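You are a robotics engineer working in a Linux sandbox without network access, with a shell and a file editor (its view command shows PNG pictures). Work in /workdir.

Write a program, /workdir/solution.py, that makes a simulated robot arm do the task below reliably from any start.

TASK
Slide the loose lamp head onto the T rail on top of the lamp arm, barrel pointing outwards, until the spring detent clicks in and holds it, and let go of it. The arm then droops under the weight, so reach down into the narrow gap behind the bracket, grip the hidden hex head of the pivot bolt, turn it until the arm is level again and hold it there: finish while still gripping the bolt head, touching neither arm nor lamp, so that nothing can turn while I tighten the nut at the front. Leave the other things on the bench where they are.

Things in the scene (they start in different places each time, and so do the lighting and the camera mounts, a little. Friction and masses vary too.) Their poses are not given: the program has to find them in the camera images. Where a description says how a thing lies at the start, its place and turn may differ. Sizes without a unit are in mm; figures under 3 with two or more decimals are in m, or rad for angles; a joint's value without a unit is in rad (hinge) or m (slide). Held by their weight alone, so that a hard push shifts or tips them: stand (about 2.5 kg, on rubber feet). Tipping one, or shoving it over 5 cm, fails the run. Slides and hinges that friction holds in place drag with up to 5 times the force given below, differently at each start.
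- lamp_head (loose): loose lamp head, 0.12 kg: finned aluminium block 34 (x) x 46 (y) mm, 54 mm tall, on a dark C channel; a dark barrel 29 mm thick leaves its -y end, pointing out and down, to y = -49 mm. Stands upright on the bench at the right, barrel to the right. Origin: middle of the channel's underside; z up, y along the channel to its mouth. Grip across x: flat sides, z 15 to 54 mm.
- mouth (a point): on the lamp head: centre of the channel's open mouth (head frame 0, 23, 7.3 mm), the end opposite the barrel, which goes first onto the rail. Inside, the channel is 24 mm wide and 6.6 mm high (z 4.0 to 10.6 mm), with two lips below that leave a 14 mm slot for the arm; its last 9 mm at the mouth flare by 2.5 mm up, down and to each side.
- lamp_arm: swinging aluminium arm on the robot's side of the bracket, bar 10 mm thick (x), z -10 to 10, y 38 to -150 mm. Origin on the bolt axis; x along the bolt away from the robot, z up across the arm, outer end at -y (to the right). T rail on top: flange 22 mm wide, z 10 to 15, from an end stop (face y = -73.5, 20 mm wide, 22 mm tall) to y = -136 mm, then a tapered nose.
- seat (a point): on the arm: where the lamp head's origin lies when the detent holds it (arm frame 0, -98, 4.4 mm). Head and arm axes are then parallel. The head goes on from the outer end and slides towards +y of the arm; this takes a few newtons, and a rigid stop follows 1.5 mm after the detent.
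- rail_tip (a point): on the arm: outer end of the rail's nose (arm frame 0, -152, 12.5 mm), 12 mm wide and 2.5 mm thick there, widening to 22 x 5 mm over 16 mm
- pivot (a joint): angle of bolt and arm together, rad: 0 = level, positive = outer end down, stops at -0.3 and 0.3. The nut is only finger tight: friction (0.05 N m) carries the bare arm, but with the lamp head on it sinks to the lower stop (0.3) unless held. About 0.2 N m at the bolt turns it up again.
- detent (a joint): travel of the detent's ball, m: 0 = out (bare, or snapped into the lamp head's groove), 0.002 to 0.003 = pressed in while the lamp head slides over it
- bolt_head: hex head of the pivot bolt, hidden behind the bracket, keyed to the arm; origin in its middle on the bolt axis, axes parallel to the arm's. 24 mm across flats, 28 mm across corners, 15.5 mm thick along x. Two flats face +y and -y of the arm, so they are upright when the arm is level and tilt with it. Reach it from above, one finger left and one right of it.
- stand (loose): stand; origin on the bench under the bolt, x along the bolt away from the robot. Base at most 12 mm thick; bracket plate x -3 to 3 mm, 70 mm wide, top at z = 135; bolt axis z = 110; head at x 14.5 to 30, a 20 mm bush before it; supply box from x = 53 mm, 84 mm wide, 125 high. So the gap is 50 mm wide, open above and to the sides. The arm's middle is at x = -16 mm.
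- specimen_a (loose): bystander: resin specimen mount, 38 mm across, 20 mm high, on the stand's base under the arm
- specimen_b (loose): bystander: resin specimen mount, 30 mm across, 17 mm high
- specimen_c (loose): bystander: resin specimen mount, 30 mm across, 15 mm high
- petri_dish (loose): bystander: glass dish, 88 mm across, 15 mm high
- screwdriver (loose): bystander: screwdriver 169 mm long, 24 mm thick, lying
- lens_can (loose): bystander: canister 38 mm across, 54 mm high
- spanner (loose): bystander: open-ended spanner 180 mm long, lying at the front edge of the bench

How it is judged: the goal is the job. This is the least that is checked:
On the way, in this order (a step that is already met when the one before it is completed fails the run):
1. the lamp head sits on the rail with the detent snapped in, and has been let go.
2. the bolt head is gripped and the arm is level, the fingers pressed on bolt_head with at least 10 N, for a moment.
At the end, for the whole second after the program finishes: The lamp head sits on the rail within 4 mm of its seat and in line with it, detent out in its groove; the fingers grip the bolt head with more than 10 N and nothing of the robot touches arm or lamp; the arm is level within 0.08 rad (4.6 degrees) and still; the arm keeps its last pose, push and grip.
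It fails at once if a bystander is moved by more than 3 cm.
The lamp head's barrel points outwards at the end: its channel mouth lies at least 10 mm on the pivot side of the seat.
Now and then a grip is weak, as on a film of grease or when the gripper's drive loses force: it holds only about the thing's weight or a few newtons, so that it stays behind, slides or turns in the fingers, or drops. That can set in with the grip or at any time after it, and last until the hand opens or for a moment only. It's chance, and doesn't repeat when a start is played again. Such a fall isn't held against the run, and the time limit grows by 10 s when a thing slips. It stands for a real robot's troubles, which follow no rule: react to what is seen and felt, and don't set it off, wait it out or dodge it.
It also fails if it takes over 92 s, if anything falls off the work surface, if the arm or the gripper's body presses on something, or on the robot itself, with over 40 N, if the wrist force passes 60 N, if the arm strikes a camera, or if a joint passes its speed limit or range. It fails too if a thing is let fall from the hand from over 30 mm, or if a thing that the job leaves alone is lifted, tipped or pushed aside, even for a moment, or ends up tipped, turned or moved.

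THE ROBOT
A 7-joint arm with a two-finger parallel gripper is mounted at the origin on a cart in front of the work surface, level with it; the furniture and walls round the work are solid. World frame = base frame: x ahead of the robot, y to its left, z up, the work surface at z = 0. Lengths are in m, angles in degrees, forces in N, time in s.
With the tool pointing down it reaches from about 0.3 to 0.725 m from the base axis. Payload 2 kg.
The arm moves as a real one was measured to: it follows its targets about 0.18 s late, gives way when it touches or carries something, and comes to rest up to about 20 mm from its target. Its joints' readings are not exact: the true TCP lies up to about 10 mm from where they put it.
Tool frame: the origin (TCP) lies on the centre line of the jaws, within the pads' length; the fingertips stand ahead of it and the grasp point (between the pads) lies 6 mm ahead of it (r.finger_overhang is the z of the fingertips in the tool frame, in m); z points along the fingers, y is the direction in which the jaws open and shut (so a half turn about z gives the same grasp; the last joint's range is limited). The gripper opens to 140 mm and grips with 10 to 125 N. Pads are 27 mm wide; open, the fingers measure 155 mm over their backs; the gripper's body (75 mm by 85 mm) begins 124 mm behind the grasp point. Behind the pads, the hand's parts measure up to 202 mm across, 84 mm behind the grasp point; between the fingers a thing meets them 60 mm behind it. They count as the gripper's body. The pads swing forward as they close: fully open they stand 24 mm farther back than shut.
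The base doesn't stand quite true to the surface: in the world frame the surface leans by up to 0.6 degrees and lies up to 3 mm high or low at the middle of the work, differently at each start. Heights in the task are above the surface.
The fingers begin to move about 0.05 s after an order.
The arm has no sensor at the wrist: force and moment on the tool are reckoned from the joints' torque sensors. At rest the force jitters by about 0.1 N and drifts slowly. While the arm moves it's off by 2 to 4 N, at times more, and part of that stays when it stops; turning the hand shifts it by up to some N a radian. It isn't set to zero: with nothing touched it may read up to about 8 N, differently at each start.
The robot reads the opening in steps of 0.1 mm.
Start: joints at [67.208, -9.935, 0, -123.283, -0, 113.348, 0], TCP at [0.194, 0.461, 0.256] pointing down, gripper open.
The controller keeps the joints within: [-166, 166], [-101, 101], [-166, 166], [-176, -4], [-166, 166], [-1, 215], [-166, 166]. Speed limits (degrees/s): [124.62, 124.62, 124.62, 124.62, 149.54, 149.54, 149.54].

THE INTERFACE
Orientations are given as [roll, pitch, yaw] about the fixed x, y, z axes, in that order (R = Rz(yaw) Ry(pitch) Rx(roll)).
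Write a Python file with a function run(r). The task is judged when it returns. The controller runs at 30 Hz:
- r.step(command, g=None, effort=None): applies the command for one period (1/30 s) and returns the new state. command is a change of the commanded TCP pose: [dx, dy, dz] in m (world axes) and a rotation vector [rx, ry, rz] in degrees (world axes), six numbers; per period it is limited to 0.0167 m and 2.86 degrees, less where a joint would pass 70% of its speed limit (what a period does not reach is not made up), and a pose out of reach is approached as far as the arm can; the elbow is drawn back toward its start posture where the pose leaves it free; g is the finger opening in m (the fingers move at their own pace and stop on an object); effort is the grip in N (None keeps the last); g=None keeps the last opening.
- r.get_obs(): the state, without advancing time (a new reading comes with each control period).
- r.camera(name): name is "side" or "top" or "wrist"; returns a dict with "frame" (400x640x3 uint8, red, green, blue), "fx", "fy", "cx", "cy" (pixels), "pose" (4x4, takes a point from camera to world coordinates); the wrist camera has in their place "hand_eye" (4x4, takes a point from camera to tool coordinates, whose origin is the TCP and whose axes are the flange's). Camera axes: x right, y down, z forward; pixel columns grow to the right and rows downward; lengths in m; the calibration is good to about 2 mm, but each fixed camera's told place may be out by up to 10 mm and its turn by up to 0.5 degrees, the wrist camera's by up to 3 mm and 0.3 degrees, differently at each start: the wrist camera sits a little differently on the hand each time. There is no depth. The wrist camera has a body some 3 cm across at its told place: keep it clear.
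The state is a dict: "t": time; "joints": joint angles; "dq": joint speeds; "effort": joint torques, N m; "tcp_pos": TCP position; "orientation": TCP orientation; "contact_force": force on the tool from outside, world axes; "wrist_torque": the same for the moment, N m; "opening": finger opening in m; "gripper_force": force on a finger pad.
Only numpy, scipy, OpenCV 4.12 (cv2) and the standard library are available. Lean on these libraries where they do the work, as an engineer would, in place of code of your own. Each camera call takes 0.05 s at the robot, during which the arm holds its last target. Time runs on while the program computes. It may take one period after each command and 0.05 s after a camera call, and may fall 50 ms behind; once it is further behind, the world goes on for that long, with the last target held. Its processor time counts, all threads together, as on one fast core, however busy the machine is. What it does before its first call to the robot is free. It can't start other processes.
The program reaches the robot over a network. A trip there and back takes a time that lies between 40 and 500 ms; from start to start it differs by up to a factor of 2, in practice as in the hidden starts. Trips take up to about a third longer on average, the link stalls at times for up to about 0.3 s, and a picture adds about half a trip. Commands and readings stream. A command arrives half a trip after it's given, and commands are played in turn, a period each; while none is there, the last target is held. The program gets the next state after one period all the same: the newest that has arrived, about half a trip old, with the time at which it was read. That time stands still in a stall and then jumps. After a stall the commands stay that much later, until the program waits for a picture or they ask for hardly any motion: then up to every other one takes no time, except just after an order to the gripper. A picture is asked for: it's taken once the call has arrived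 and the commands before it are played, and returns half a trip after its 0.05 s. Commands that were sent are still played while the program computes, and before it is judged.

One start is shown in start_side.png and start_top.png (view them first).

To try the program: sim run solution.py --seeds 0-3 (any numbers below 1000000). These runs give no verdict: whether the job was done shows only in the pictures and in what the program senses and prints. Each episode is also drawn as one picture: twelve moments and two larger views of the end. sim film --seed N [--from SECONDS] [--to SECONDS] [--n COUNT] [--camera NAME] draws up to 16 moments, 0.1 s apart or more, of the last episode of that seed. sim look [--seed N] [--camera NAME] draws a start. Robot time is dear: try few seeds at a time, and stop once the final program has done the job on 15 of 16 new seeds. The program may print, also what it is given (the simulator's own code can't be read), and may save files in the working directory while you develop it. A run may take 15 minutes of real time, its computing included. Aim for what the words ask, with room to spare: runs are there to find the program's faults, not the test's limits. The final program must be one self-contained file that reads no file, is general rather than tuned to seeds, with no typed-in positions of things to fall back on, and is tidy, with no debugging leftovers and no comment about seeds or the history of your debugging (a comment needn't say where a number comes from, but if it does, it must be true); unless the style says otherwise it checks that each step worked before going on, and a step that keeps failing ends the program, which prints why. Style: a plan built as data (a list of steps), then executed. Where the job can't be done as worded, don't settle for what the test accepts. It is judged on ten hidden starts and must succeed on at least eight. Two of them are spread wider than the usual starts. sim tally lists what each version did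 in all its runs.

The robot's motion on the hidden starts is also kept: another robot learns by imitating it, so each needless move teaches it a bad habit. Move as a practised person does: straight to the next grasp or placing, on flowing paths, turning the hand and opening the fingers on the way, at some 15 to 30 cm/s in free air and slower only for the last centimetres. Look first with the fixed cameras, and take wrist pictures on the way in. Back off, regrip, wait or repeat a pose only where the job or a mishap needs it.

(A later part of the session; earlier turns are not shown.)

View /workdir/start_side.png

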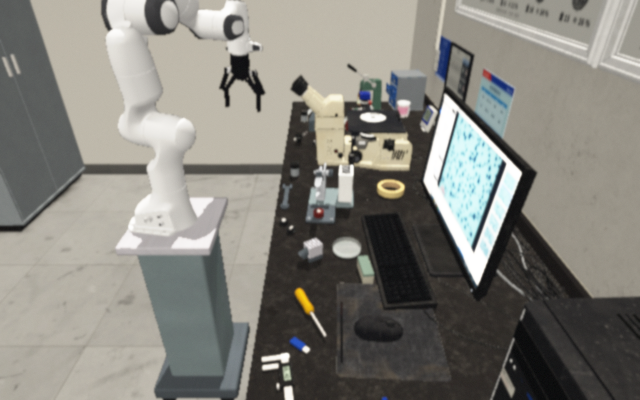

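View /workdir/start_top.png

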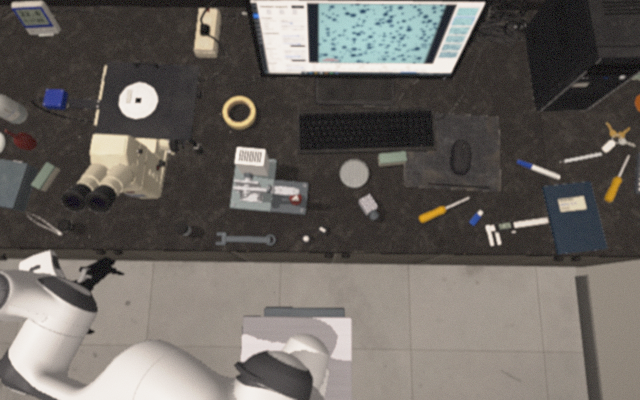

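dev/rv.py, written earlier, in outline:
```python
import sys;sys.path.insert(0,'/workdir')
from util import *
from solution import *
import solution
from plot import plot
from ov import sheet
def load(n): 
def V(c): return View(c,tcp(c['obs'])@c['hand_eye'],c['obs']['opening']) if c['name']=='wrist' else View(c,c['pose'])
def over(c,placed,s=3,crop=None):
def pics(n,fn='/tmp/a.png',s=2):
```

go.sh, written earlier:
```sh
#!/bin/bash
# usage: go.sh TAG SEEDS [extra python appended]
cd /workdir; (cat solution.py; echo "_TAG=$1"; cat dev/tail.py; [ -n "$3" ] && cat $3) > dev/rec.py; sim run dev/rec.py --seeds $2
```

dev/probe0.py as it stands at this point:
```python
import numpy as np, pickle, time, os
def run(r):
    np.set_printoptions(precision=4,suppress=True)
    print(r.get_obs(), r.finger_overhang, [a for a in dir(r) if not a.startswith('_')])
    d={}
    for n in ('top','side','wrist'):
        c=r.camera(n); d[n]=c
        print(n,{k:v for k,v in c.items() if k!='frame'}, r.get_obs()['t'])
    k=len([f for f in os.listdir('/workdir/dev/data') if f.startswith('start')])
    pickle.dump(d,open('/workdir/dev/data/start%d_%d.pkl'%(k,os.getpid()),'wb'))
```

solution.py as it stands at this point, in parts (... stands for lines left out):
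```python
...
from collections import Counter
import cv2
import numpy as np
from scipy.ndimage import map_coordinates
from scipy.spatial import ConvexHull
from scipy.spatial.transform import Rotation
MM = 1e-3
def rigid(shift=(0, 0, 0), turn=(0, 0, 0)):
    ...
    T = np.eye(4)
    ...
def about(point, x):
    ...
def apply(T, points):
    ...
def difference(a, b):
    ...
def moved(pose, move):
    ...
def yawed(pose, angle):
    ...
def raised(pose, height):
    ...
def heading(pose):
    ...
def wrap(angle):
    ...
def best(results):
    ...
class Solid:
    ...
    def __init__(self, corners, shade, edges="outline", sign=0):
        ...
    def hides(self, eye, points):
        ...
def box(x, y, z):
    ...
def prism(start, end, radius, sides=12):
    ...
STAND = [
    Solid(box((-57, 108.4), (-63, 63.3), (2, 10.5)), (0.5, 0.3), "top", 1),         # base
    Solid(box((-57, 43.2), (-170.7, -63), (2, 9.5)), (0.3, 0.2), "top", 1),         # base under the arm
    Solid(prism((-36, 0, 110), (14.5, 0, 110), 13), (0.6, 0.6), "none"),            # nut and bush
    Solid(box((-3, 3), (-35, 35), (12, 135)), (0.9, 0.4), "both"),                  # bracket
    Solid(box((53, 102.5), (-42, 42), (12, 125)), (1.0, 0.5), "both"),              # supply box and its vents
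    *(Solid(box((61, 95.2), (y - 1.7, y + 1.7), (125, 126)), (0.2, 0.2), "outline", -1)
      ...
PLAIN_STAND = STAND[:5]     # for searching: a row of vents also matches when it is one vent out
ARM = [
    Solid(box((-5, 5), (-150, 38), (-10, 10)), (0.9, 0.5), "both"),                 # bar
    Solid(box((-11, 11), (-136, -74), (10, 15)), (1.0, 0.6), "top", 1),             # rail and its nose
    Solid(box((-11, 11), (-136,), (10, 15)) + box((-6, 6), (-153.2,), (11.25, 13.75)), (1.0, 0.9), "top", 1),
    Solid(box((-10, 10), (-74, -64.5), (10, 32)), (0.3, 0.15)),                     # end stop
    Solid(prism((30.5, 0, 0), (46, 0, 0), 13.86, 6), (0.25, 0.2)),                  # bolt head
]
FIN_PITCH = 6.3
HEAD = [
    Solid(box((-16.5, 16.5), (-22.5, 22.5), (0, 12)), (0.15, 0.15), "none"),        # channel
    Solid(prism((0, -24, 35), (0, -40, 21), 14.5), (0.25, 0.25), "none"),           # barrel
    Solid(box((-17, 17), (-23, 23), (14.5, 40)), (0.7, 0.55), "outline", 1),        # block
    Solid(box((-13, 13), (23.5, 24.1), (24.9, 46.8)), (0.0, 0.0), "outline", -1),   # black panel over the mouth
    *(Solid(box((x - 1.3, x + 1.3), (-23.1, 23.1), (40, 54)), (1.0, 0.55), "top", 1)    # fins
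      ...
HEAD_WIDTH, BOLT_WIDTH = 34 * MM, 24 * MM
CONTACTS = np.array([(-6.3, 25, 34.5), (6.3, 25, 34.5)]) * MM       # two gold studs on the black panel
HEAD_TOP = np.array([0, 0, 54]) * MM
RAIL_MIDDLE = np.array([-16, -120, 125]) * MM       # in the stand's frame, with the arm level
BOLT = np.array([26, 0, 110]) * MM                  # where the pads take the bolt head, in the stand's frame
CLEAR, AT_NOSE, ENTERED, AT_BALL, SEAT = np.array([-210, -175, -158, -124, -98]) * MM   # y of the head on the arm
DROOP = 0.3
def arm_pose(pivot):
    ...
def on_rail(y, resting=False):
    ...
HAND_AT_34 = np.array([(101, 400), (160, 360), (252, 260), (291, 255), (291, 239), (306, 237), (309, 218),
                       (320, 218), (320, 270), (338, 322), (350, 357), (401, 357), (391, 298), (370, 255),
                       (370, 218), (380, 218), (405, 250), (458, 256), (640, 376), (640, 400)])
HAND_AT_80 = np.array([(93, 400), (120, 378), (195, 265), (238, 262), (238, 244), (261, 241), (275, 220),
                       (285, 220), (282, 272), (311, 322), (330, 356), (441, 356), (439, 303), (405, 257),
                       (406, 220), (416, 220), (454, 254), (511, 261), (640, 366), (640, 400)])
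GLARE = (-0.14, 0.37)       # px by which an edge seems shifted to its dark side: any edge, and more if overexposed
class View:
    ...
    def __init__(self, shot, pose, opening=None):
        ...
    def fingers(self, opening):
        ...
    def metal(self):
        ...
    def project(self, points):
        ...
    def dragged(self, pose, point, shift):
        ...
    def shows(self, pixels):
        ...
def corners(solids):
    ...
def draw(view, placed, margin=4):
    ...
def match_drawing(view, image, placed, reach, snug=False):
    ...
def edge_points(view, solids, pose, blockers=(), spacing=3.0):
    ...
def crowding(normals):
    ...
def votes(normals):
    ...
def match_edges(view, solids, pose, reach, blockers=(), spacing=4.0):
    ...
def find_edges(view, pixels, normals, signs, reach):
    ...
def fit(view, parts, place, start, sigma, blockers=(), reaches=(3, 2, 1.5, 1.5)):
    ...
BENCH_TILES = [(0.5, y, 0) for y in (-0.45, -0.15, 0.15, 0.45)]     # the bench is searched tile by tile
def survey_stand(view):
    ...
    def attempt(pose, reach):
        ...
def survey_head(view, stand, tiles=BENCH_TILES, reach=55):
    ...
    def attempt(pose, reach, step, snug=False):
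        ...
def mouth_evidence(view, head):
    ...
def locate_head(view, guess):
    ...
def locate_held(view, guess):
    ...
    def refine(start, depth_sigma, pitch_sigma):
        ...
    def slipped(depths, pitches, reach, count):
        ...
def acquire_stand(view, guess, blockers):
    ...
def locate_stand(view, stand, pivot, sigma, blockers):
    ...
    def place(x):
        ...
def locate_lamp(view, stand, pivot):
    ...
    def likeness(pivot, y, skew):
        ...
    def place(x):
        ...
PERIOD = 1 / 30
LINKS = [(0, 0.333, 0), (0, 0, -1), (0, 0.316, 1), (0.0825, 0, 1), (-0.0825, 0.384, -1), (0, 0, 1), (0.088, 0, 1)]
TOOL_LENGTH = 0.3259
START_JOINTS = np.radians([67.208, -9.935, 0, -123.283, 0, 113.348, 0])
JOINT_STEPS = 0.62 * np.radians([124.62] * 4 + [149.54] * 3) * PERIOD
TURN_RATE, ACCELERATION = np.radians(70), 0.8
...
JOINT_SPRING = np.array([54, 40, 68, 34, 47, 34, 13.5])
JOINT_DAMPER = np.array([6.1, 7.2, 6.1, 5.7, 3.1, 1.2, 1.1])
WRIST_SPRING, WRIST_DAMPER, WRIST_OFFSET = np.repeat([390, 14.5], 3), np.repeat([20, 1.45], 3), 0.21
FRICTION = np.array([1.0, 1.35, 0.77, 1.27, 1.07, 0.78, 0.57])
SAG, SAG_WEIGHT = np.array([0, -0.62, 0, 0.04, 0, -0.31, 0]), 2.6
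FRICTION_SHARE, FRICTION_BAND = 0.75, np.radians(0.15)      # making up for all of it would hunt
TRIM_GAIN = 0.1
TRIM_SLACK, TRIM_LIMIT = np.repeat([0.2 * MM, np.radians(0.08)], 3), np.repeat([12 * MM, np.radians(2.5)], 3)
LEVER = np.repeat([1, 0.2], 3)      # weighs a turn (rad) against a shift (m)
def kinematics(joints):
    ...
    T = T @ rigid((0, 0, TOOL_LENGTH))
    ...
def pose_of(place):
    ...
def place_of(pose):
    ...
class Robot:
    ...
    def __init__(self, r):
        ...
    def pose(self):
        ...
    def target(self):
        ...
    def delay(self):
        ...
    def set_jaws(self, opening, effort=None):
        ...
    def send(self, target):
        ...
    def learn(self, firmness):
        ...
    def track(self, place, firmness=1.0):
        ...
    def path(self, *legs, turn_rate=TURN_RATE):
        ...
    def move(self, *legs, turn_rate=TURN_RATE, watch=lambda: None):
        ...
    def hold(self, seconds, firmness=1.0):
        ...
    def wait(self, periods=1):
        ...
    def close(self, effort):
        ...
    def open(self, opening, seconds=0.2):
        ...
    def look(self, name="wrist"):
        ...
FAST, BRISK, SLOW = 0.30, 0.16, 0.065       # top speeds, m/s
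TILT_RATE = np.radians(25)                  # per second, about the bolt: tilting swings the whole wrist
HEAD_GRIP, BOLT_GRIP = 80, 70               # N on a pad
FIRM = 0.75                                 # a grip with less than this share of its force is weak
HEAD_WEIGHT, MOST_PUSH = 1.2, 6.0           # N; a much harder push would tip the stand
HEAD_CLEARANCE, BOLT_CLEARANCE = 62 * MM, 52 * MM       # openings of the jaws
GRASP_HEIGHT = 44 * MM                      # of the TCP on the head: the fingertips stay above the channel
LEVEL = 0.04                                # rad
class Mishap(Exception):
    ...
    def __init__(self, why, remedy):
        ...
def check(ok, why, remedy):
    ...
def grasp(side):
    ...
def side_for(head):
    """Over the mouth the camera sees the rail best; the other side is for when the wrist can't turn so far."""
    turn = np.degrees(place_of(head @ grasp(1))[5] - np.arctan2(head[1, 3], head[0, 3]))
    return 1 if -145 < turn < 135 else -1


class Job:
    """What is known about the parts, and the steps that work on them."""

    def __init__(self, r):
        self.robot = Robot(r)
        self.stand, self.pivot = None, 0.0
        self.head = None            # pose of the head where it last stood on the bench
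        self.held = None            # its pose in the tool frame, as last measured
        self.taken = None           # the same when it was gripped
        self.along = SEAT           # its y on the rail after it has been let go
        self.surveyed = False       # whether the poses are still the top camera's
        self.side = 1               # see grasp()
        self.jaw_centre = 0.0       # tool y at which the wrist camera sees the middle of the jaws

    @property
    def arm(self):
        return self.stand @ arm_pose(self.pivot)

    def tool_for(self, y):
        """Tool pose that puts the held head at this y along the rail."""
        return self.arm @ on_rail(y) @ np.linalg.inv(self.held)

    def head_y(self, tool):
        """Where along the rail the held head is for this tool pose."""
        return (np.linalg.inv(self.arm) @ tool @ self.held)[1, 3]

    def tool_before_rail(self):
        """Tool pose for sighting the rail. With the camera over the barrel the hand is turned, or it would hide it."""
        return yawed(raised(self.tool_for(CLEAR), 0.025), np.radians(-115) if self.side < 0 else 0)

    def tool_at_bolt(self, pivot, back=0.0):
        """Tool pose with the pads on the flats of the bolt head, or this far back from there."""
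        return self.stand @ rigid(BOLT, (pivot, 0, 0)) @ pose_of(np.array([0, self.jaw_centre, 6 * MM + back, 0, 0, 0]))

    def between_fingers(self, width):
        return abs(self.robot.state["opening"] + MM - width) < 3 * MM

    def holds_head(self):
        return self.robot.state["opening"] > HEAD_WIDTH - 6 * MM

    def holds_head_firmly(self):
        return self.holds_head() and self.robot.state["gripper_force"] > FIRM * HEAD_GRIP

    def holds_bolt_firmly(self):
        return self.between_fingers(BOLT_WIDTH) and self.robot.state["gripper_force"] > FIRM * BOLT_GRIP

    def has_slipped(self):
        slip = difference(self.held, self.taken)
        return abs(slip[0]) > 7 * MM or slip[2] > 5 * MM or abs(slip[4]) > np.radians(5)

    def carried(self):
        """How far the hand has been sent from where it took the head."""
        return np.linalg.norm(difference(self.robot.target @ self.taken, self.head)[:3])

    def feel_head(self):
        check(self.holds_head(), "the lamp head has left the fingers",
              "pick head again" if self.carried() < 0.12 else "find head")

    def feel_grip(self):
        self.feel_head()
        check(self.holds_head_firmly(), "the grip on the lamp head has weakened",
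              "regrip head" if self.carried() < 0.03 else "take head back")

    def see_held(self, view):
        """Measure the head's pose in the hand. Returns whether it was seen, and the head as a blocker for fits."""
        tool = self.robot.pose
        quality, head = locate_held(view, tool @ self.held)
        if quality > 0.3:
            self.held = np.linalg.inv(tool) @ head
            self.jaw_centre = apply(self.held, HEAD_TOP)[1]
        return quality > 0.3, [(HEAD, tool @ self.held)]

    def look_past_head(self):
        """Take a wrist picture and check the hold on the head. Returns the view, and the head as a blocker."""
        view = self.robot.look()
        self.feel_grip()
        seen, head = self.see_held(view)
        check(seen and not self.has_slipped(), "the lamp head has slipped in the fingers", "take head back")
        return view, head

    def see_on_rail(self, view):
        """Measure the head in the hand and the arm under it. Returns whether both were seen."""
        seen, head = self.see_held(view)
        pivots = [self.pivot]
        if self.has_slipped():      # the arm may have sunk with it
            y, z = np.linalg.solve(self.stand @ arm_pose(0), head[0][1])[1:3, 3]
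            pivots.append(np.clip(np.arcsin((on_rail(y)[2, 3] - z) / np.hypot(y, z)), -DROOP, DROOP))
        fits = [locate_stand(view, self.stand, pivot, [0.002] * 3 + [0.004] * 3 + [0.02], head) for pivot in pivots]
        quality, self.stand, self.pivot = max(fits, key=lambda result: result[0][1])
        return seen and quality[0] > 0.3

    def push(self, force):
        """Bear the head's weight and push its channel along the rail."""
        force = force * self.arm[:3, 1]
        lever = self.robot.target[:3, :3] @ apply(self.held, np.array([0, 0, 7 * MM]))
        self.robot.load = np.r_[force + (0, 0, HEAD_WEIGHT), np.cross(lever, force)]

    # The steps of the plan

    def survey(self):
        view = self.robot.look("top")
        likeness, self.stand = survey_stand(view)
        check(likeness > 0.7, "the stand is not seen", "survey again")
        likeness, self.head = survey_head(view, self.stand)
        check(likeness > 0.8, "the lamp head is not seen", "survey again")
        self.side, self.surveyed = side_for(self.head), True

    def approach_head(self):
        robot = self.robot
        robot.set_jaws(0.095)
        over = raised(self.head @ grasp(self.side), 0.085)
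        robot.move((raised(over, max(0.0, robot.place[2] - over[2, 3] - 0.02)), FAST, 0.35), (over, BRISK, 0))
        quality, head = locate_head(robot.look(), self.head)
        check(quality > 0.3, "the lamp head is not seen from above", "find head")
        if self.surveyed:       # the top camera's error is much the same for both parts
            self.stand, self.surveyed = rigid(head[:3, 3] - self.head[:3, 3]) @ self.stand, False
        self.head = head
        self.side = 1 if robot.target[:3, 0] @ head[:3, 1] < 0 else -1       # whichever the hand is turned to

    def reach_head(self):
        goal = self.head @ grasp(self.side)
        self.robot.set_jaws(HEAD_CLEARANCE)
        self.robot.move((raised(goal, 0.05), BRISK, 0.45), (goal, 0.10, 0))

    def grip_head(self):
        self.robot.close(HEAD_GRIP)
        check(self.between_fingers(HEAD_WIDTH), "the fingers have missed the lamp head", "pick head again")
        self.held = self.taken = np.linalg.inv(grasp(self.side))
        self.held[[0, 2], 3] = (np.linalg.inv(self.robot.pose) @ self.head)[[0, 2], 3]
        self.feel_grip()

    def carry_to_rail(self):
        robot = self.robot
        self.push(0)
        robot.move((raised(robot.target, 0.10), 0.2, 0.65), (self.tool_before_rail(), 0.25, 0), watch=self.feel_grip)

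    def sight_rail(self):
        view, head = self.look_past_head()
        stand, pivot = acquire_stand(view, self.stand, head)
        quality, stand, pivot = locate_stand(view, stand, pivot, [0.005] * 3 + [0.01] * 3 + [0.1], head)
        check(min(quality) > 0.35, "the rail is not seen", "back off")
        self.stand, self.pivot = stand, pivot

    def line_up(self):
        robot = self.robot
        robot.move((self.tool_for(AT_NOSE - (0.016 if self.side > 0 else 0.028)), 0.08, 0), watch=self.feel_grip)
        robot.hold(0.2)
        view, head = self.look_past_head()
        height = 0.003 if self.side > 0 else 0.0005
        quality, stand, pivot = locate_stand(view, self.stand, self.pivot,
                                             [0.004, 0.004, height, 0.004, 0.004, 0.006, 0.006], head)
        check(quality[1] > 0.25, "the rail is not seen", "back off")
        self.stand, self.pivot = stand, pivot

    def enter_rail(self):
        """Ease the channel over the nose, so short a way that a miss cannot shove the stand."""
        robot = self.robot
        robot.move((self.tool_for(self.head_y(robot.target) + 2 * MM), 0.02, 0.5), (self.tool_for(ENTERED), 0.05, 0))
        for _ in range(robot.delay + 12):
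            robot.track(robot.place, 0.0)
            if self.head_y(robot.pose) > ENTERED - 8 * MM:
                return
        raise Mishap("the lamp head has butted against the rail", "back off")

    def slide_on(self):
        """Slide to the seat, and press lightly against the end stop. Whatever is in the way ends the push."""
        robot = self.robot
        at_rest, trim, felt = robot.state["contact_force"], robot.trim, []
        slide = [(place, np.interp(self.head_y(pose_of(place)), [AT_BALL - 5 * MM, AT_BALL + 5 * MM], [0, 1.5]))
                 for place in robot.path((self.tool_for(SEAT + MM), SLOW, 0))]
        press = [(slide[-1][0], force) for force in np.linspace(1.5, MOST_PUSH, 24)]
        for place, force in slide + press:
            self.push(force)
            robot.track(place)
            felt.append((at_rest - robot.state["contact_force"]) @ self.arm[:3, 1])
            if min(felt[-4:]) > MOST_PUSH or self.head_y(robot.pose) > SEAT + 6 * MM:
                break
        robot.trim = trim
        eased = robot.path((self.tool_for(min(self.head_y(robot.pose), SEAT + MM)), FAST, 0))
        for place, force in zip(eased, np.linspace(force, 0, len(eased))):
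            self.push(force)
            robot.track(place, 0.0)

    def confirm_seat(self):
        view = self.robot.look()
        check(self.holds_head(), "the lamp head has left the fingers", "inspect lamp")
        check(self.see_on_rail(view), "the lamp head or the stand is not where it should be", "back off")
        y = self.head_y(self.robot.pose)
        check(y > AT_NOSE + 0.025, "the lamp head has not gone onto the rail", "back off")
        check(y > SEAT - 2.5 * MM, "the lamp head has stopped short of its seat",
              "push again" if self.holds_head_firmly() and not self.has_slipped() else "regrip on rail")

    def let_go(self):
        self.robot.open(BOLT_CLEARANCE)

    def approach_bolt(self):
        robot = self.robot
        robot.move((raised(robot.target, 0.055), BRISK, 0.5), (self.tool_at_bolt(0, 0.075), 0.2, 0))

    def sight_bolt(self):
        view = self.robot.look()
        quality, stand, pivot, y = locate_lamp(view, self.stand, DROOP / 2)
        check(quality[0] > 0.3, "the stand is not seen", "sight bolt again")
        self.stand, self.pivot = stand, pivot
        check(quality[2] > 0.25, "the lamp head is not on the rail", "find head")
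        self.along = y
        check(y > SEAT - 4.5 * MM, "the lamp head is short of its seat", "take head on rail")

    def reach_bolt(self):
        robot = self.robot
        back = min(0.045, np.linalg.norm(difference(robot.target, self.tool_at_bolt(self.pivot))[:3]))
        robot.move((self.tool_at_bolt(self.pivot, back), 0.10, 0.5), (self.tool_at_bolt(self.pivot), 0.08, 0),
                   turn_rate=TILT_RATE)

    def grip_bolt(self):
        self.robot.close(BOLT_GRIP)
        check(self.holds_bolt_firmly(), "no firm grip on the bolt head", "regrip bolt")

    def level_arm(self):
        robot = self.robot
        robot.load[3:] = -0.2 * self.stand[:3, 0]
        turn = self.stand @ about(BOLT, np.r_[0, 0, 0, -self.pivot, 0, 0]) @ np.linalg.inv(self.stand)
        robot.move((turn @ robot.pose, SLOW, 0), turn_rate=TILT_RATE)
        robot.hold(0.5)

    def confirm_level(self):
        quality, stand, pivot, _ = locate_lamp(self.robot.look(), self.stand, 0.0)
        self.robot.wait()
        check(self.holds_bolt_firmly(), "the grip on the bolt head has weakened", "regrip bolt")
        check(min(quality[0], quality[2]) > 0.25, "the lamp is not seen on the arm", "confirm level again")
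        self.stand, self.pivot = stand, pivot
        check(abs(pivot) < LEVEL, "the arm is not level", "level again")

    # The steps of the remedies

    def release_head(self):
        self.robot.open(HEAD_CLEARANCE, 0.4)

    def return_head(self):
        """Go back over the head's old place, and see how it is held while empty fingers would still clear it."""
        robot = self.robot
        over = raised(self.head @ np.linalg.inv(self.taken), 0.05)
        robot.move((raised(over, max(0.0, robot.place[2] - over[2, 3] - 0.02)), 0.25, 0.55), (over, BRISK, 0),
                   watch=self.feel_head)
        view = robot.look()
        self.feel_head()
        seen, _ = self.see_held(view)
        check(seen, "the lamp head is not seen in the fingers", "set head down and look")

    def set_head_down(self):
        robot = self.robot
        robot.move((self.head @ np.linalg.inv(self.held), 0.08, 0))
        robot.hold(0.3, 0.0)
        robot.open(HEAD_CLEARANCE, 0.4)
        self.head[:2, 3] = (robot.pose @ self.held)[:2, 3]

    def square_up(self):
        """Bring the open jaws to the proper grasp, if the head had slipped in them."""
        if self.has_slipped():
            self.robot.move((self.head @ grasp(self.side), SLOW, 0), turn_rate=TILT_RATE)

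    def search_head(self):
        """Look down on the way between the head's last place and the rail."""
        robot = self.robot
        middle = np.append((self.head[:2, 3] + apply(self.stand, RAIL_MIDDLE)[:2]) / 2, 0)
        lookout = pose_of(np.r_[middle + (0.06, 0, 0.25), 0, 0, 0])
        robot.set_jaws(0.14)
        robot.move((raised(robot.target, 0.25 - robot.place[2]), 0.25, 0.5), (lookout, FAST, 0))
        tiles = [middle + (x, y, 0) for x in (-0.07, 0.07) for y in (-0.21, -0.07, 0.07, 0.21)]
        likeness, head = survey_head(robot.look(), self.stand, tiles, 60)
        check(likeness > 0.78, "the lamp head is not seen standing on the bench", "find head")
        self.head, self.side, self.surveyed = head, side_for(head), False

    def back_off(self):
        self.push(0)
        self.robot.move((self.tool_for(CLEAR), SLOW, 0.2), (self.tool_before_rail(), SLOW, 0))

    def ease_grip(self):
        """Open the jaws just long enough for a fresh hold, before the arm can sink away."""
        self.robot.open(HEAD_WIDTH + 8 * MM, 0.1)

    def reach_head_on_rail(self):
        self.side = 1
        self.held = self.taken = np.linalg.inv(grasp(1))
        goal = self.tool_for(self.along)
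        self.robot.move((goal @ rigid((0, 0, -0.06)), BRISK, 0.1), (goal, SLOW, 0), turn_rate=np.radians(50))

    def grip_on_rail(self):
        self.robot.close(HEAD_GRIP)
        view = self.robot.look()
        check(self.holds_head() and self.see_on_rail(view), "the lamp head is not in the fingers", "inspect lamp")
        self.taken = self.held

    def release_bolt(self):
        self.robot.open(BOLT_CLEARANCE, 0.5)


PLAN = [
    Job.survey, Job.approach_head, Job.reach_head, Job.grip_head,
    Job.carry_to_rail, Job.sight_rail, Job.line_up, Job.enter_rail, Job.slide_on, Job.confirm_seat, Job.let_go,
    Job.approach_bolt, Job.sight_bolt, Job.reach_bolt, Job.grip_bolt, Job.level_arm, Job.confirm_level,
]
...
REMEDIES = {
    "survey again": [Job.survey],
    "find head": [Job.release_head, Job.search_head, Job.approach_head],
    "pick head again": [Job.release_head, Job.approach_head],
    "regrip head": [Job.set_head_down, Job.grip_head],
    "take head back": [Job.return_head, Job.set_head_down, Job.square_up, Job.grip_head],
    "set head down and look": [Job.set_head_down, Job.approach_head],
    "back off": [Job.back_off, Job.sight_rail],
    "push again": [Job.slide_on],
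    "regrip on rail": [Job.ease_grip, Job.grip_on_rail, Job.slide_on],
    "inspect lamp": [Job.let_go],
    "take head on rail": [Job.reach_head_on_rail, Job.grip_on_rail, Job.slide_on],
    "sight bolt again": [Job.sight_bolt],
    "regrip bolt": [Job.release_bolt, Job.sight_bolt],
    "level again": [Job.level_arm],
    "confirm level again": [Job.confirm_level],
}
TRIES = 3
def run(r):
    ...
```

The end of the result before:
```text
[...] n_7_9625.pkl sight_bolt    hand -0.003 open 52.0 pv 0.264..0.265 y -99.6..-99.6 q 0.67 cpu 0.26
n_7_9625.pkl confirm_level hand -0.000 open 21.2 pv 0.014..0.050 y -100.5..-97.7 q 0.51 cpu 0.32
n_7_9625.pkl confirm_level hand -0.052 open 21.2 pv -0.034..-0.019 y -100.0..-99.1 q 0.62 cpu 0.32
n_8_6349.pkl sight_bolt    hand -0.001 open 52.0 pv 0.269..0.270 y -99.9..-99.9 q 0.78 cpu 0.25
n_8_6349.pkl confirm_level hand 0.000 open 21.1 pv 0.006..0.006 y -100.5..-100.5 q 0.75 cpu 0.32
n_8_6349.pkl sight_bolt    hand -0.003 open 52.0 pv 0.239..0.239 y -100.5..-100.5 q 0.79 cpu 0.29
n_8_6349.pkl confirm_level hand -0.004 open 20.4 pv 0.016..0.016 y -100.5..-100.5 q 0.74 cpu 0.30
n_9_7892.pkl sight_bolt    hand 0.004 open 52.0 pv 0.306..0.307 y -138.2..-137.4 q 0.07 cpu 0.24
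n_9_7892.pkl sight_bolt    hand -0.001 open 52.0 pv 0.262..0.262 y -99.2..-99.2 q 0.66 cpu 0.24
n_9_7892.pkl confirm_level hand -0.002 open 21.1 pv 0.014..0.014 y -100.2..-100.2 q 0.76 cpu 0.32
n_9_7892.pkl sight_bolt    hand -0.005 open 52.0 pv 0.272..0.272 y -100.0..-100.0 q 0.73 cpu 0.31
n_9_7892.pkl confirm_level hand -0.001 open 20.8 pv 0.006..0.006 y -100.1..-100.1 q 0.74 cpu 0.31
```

```bash
cd /workdir && cat > dev/fx.py <<'E'
_oldW={f.__name__:f for f in PLAN}
def _miss(f):
    def g(j):
        if not any(e[0]==f.__name__ for e in _EV): j.held=j.held@rigid((.008,0,0))
        return f(j)
    g.__name__=f.__name__;return g
_N={_oldW['enter_rail']:_miss(_oldW['enter_rail'])}
PLAN=[_N.get(f,f) for f in PLAN]
E
dev/go.sh 13 202 dev/fx.py | cut -c1-150; python3 - <<'E'
import sys;sys.path.insert(0,'/workdir/dev')
from rv import *
L,P,E=load('13_');print(E)
np.set_printoptions(precision=1,suppress=True,linewidth=200)
for k in (0,1):
  j=[c for c in P if c['step']=='line_up'][k]['post'];A=np.linalg.inv(j['stand']@arm_pose(j['pivot']))
  n=[e[1] for e in E if e[0]=='enter_rail'][k];f=lambda T:difference(A@T@j['held'],np.eye(4))*np.repeat([1e3,57.3],3)
  F0=L[n]['s']['contact_force']
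  for i in range(n+24,n+(100 if k==0 else 150),4):
    l=L[i];print(i-n,l['step'][:6],f(pose_of(l['place']))[:3],f(tcp(l['s'])),A[:3,:3]@(l['s']['contact_force']-F0),A[:3,:3]@l['trim'][:3]*1e3)
E
sim tally | tail -6
```

```text
seed 202: ran (40.69 s, 1.65 s of it while the program computed)
  peaks (forces smoothed over 0.04 s; joint_speed as a share of its limit): {'wrist_N': 7.82, 'joint_speed': 0.52}
  printed:
          survey_stand (0.9356, <[553.7 176.2  -0. ] [0. 0. 4.]>)
          survey_head (0.9676, <[ 495.  -204.2   -0. ] [ -0.  -0. -90.]>)
          locate_head (0.6975, <[ 491.2 -207.4    1.6] [ -0.   -0.2 -87.6]>)
      7.2 grip_head open 32.0 gf 80 F [ 0.1 -3.1  1.7] held [ 0.04 -0.   41.35] on arm <[ -69.1 -373.4 -110. ] [  0.1   0.  -91.8]>
    carry_to_rail: the grip on the lamp head has weakened; remedy: regrip head.
      9.2 grip_head open 31.8 gf 81 F [ 1.1 -2.7  1.7] held [-0.86 -0.   41.68] on arm <[ -68.8 -372.8 -110. ] [  0.6  -0.1 -91.1]>
          locate_held (0.6744, <[550.2 -36.  143.2] [   0.2   -0.7 -110.7]>)
          acquire_stand (<[559.1 169.4  -2.9] [-0.7 -1.   2.4]>, 0.025)
          locate_stand ((0.8018, 0.6808), <[559.1 169.3  -2.8] [-0.6 -1.1  2.4]>, 0.01972)
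     11.4 sight_rail open 31.8 gf 81 F [ 0.1 -4.1  0.9] held [ 1.65  2.1  42.66] on arm <[   1.2 -205.7   38.1] [  -1.2   -0.5 -113.1]>
          locate_held (0.6223, <[547.4 -36.5 110.6] [ 0.5 -0.8  2.2]>)
          locate_stand ((0.8801, 0.5185), <[559.2 175.1  -2.5] [-0.5 -1.1  2.7]>, 0.01991)
     15.2 line_up open 31.8 gf 81 F [-2.4 -2.7  1.1] held [ 1.81  2.18 42.62] on arm <[  -3.6 -211.8    5.8] [-0.2  0.2 -0.4]>
    enter_rail: the lamp head has butted against the rail; remedy: back off.
          locate_held (0.6516, <[542.6 -36.  134.3] [  -0.1   -1.2 -112. ]>)
          acquire_stand (<[559.1 170.7  -2.8] [-0.7 -1.1  2.5]>, 0.025)
          locate_stand ((0.7884, 0.6595), <[559.  170.7  -2.8] [-0.6 -1.1  2.5]>, 0.02233)
     22.4 sight_rail open 31.8 gf 81 F [ 0.7 -3.5  0.1] held [ 1.99  2.29 43.08] on arm <[  -6.9 -206.7   29.8] [  -1.6   -1.2 -114.5]>
          locate_held (0.6554, <[547.6 -31.6 110.5] [ 0.6 -0.8  2.5]>)
          locate_stand ((0.8153, 0.5172), <[559.1 174.8  -2.8] [-0.7 -1.1  2.7]>, 0.02165)
     26.2 line_up open 31.8 gf 81 F [-3.  -2.3  2.2] held [ 1.89  2.37 42.76] on arm <[  -3.  -206.9    5.7] [ 0.1  0.3 -0.2]>
          locate_held (0.6384, <[544.8  78.1 112.7] [ 0.4 -1.3  2.7]>)
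          locate_stand ((0.7895, 0.6842), <[559.3 175.6   0.1] [-0.4 -1.1  2.7]>, 0.03679)
     31.4 confirm_seat open 31.8 gf 81 F [-2.7 -3.9  1.4] held [ 1.78  2.36 42.67] on arm <[ -0.9 -97.5   5.8] [-1.3 -0.2  0. ]>
          locate_lamp ((0.9071, 0.5232, 0.6592), <[560.1 171.    0.6] [-0.3 -1.6  2.4]>, 0.01005, -0.09782)
     34.9 sight_bolt open 52.0 gf 0 F [ 0.6 -3.   3. ] held [ 1.78  2.36 42.67] on arm <[44.3  5.9 36.6] [ -0.7  -0.9 -89.4]>
     37.0 grip_bolt open 21.4 gf 69 F [-1.2 -3.9  3.7] held [ 1.78  2.36 42.67] on arm <[ 44.9   1.9 -38.7] [  0.2  -0.8 -90.2]>
          locate_lamp ((0.812, 0.6213, 0.7056), <[558.9 173.3   0.6] [-0.4 -1.4  2.6]>, 0.01681, -0.09909)
     39.0 confirm_level open 21.4 gf 69 F [-0.3 -4.7  3.2] held [ 1.78  2.36 42.67] on arm <[ 45.9  -0.9 -38.6] [ -0.1  -1.4 -90.2]>
    Done: the lamp head is seated and the arm is held +1.0 degrees from level.
    /workdir/dev/data/run_13_0896.pkl trip 0.36
seed 202 drawn, picture: /workdir/pics/film_34_202.png
1 run
[('survey', 0), ('approach_head', 0), ('reach_head', 121), ('grip_head', 153), ('carry_to_rail', 174), ('set_head_down', 180), ('grip_head', 212), ('carry_to_rail', 233), ('sight_rail', 277), ('line_up', 283), ('enter_rail', 372), ('back_off', 452), ('sight_rail', 560), ('line_up', 566), ('enter_rail', 656), ('slide_on', 707), ('confirm_seat', 785), ('let_go', 791), ('approach_bolt', 797), ('sight_bolt', 867), ('reach_bolt', 873), ('grip_bolt', 907), ('level_arm', 928), ('confirm_level', 952)]
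24 enter_ [  -8.  -191.8    5.2] [  -5.3 -207.6    4.4   -0.1    0.2   -0.1] [-0.1  0.1  0.5] [ 1.1 -0.1  0. ]
28 enter_ [  -8.  -185.4    5.2] [  -6.8 -204.4    4.5   -0.1    0.2    0.2] [-0.3  0.  -0.4] [ 1.  -0.3  0.2]
32 enter_ [  -8.  -178.7    5.2] [  -7.2 -199.9    4.8   -0.     0.2    0.4] [ 0.1 -0.6  0.1] [ 0.8 -0.3  0.2]
36 enter_ [  -8.  -172.3    5.2] [  -6.9 -194.4    4.8   -0.     0.1    0.5] [-0.8  0.4  0.4] [ 0.7 -0.3  0.2]
40 enter_ [  -8.  -166.7    5.2] [  -6.9 -188.8    4.7   -0.     0.1    0.5] [ 0.6  0.2 -0.5] [ 0.6 -0.3  0.2]
44 enter_ [  -8.  -162.2    5.2] [  -6.9 -183.5    4.8   -0.     0.1    0.4] [-1.1 -0.4  1.3] [ 0.4 -0.3  0.2]
48 enter_ [  -8.  -159.3    5.2] [  -7.1 -176.4    4.9   -0.     0.1    0.4] [-1.4 -0.2 -0. ] [ 0.3 -0.3  0.3]
52 enter_ [  -8.  -158.     5.2] [  -7.2 -172.2    5.1   -0.     0.     0.2] [ 0.2 -4.8  0.5] [ 0.3 -0.3  0.2]
56 enter_ [  -8.  -158.     5.2] [  -7.3 -172.2    5.1   -0.1   -0.    -0.1] [-0.1 -6.3 -0.1] [ 0.2 -0.2  0.2]
60 enter_ [  -8.  -158.     5.2] [  -7.4 -171.9    5.1   -0.1   -0.    -0.3] [ 0.5 -7.6 -0.2] [ 0.2 -0.2  0.2]
64 enter_ [  -8.  -158.     5.2] [  -7.4 -171.7    5.2   -0.2   -0.    -0.4] [ 0.3 -7.9  0. ] [ 0.2 -0.2  0.2]
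68 enter_ [  -8.  -158.     5.2] [  -7.4 -171.7    5.2   -0.3   -0.1   -0.4] [ 0.1 -8.  -0.1] [ 0.2 -0.2  0.2]
72 enter_ [  -8.  -158.     5.2] [  -7.4 -171.7    5.2   -0.3   -0.1   -0.4] [ 0.1 -7.8 -0.3] [ 0.2 -0.2  0.2]
76 enter_ [  -8.  -158.     5.2] [  -7.4 -171.7    5.2   -0.3   -0.1   -0.4] [ 0.  -7.8 -0.1] [ 0.2 -0.2  0.2]
80 back_o [  -8.  -158.1    5.2] [  -7.4 -171.7    5.3   -0.3   -0.1   -0.4] [-0.  -7.7 -0.3] [0.2 1.1 0.2]
84 back_o [  -8.  -160.2    5.2] [  -7.4 -171.7    5.3   -0.3   -0.1   -0.4] [-0.1 -7.6 -0.2] [0.1 5.2 0.2]
88 back_o [  -8.  -165.     5.2] [  -7.4 -171.7    5.2   -0.3   -0.1   -0.4] [-0.  -7.7 -0.1] [0.  7.9 0.2]
92 back_o [  -8.  -171.8    5.2] [  -7.4 -171.7    5.2   -0.3   -0.1   -0.4] [ 0.  -7.7 -0.1] [-0.   9.6  0.1]
96 back_o [  -8.  -180.     5.2] [  -7.4 -171.5    5.2   -0.3   -0.1   -0.4] [ 0.3 -8.4 -0.1] [-0.  10.8  0.1]
24 enter_ [  -0.  -184.4    5.2] [  -1.2 -202.3    5.6    0.1    0.1    0.3] [-0.  -0.7 -0.7] [ 1.6 -0.4 -0.2]
28 enter_ [  -0.  -177.8    5.2] [  -0.8 -198.6    5.5    0.1    0.1    0.4] [ 0.6 -0.1 -0.5] [ 1.6 -0.4 -0.2]
32 enter_ [  -0.  -171.5    5.2] [  -0.4 -194.2    5.4    0.1    0.1    0.4] [-0.3 -0.7 -1.1] [ 1.6 -0.4 -0.2]
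36 enter_ [  -0.  -165.9    5.2] [   0.1 -188.4    5.2    0.1    0.1    0.4] [-0.3 -0.1 -0.3] [ 1.6 -0.4 -0.2]
40 enter_ [  -0.  -161.6    5.2] [   0.5 -181.5    5.1    0.2    0.1    0.4] [ 1.  -1.  -0.7] [ 1.6 -0.4 -0.2]
44 enter_ [  -0.  -158.9    5.2] [   0.9 -174.8    5.     0.2    0.1    0.4] [ 0.4  0.2 -1.4] [ 1.5 -0.4 -0.2]
48 enter_ [  -0.  -158.     5.2] [   1.1 -167.8    4.9    0.2    0.1    0.3] [ 0.  -0.5 -1.1] [ 1.3 -0.4 -0.2]
52 slide_ [  -0.  -157.7    5.2] [   1.3 -162.3    4.7    0.2    0.1    0.3] [-0.2  0.2 -1.9] [ 1.2 -0.4 -0.2]
56 slide_ [  -0.  -155.3    5.2] [   1.4 -158.4    4.7    0.2    0.1    0.2] [ 1.2 -0.8  0.4] [ 1.  -0.4 -0.1]
60 slide_ [  -0.  -150.6    5.2] [   1.6 -156.4    5.1    0.2    0.1    0.2] [ 0.  -0.7 -1.6] [ 0.7 -0.4 -0.1]
64 slide_ [  -0.  -144.1    5.2] [   1.6 -155.8    5.2    0.2    0.     0.2] [ 0.1 -0.7 -1.3] [ 0.5 -0.8 -0.1]
68 slide_ [  -0.  -136.3    5.2] [   1.6 -155.6    5.2    0.2    0.     0.1] [ 0.5 -1.2 -0.7] [ 0.3 -0.9 -0.1]
72 slide_ [  -0.  -127.7    5.2] [   1.6 -153.4    5.5    0.2    0.     0.1] [ 1.1 -1.3 -0.5] [ 0.1 -0.8 -0.1]
76 slide_ [  -0.  -119.2    5.2] [   1.4 -149.7    5.9    0.1   -0.     0. ] [-1.3 -0.2  0.1] [-0.1 -0.7 -0.2]
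80 slide_ [  -0.  -111.3    5.2] [   1.  -142.7    6.1    0.1   -0.    -0. ] [-0.  -1.4  0.2] [-0.2 -0.7 -0.3]
84 slide_ [  -0.  -104.7    5.2] [   1.  -133.2    6.3    0.1   -0.1   -0. ] [-0.6 -0.5  0.1] [-0.2 -0.7 -0.4]
88 slide_ [ -0.  -99.9   5.2] [   0.8 -123.5    6.5    0.1   -0.1   -0. ] [ 0.1 -1.8  1.4] [-0.3 -0.7 -0.5]
92 slide_ [ -0.  -97.4   5.2] [   0.4 -114.     6.7    0.2   -0.1    0. ] [ 0.7 -0.6  0.5] [-0.3 -0.7 -0.7]
96 slide_ [ -0.  -97.    5.2] [  -0.2 -104.7    6.6    0.2   -0.1    0.1] [ 0.1 -0.8  1.2] [-0.3 -0.7 -0.8]
100 slide_ [ -0.  -97.    5.2] [ -0.8 -97.8   6.6   0.2  -0.1   0.1] [-0.3 -0.6  1.6] [-0.2 -0.7 -0.9]
104 slide_ [ -0.  -97.    5.2] [ -0.7 -96.9   6.7  -0.   -0.2   0.1] [-0.4 -2.   0.5] [-0.1 -0.8 -1.1]
108 slide_ [ -0.  -97.    5.2] [ -0.7 -96.8   6.7  -0.   -0.2   0.1] [-0.4 -2.6  0.6] [ 0.  -0.8 -1.3]
112 slide_ [ -0.  -97.    5.2] [ -0.7 -96.8   6.7  -0.   -0.2   0.1] [-0.4 -3.   0.6] [ 0.1 -0.8 -1.6]
116 slide_ [ -0.  -97.    5.2] [ -0.7 -96.8   6.7  -0.1  -0.2   0.1] [-0.4 -3.9  0.8] [ 0.2 -0.8 -1.8]
120 slide_ [ -0.  -97.    5.2] [ -0.7 -96.7   6.7  -0.1  -0.2   0.1] [-0.4 -4.5  0.8] [ 1.3 -0.4 -0.2]
124 slide_ [ -0.  -97.    5.2] [ -0.7 -96.6   6.7  -0.1  -0.2   0.1] [-0.2 -5.2  1.2] [ 1.3 -0.4 -0.2]
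128 slide_ [ -0.  -97.    5.2] [ -0.7 -96.6   6.7  -0.1  -0.2   0.2] [-0.2 -6.2  1. ] [ 1.3 -0.4 -0.2]
132 confir [ -0.  -97.    5.2] [ -0.7 -96.5   6.7  -0.1  -0.2   0.2] [-0.2 -6.9  0.9] [ 1.3 -0.4 -0.2]
136 let_go [ -0.  -97.    5.2] [ -0.5 -97.1   6.8  -0.1  -0.2   0.1] [-0.  -1.4 -0.8] [ 1.3 -0.4 -0.2]
140 let_go [ -0.  -97.    5.2] [ -0.6 -97.    6.8  -0.1  -0.2   0.1] [ 0.1 -1.5 -0.8] [ 1.3 -0.4 -0.2]
144 approa [  0.1 -96.9  11.9] [ -0.6 -97.    6.8  -0.1  -0.2   0.1] [-0.  -1.5 -0.9] [ 1.4 -0.4 -0.6]
148 approa [  0.5 -96.8  28.8] [ -0.5 -97.    6.8  -0.1  -0.2   0.1] [ 0.4 -1.  -0.3] [ 1.5 -0.4 -0.7]
version 13, dev/rec.py: 1 runs, on seeds 101; peak wrist force 9 N, highest fall 15 mm, largest shift of a thing to be left alone 1 mm
version 14, dev/rec.py: 1 runs, on seeds 103; peak wrist force 6 N, highest fall 0 mm, largest shift of a thing to be left alone 1 mm
version 15, solution.py: 4 runs, on seeds 200-203; peak wrist force 17 N, highest fall 0 mm, largest shift of a thing to be left alone 28 mm
version 16, dev/rec.py: 3 runs, on seeds 201-203; peak wrist force 11 N, highest fall 0 mm, largest shift of a thing to be left alone 19 mm
version 17, dev/rec.py: 1 runs, on seeds 202; peak wrist force 8 N, highest fall 0 mm, largest shift of a thing to be left alone 1 mm
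The program as it stands hasn't run.
```

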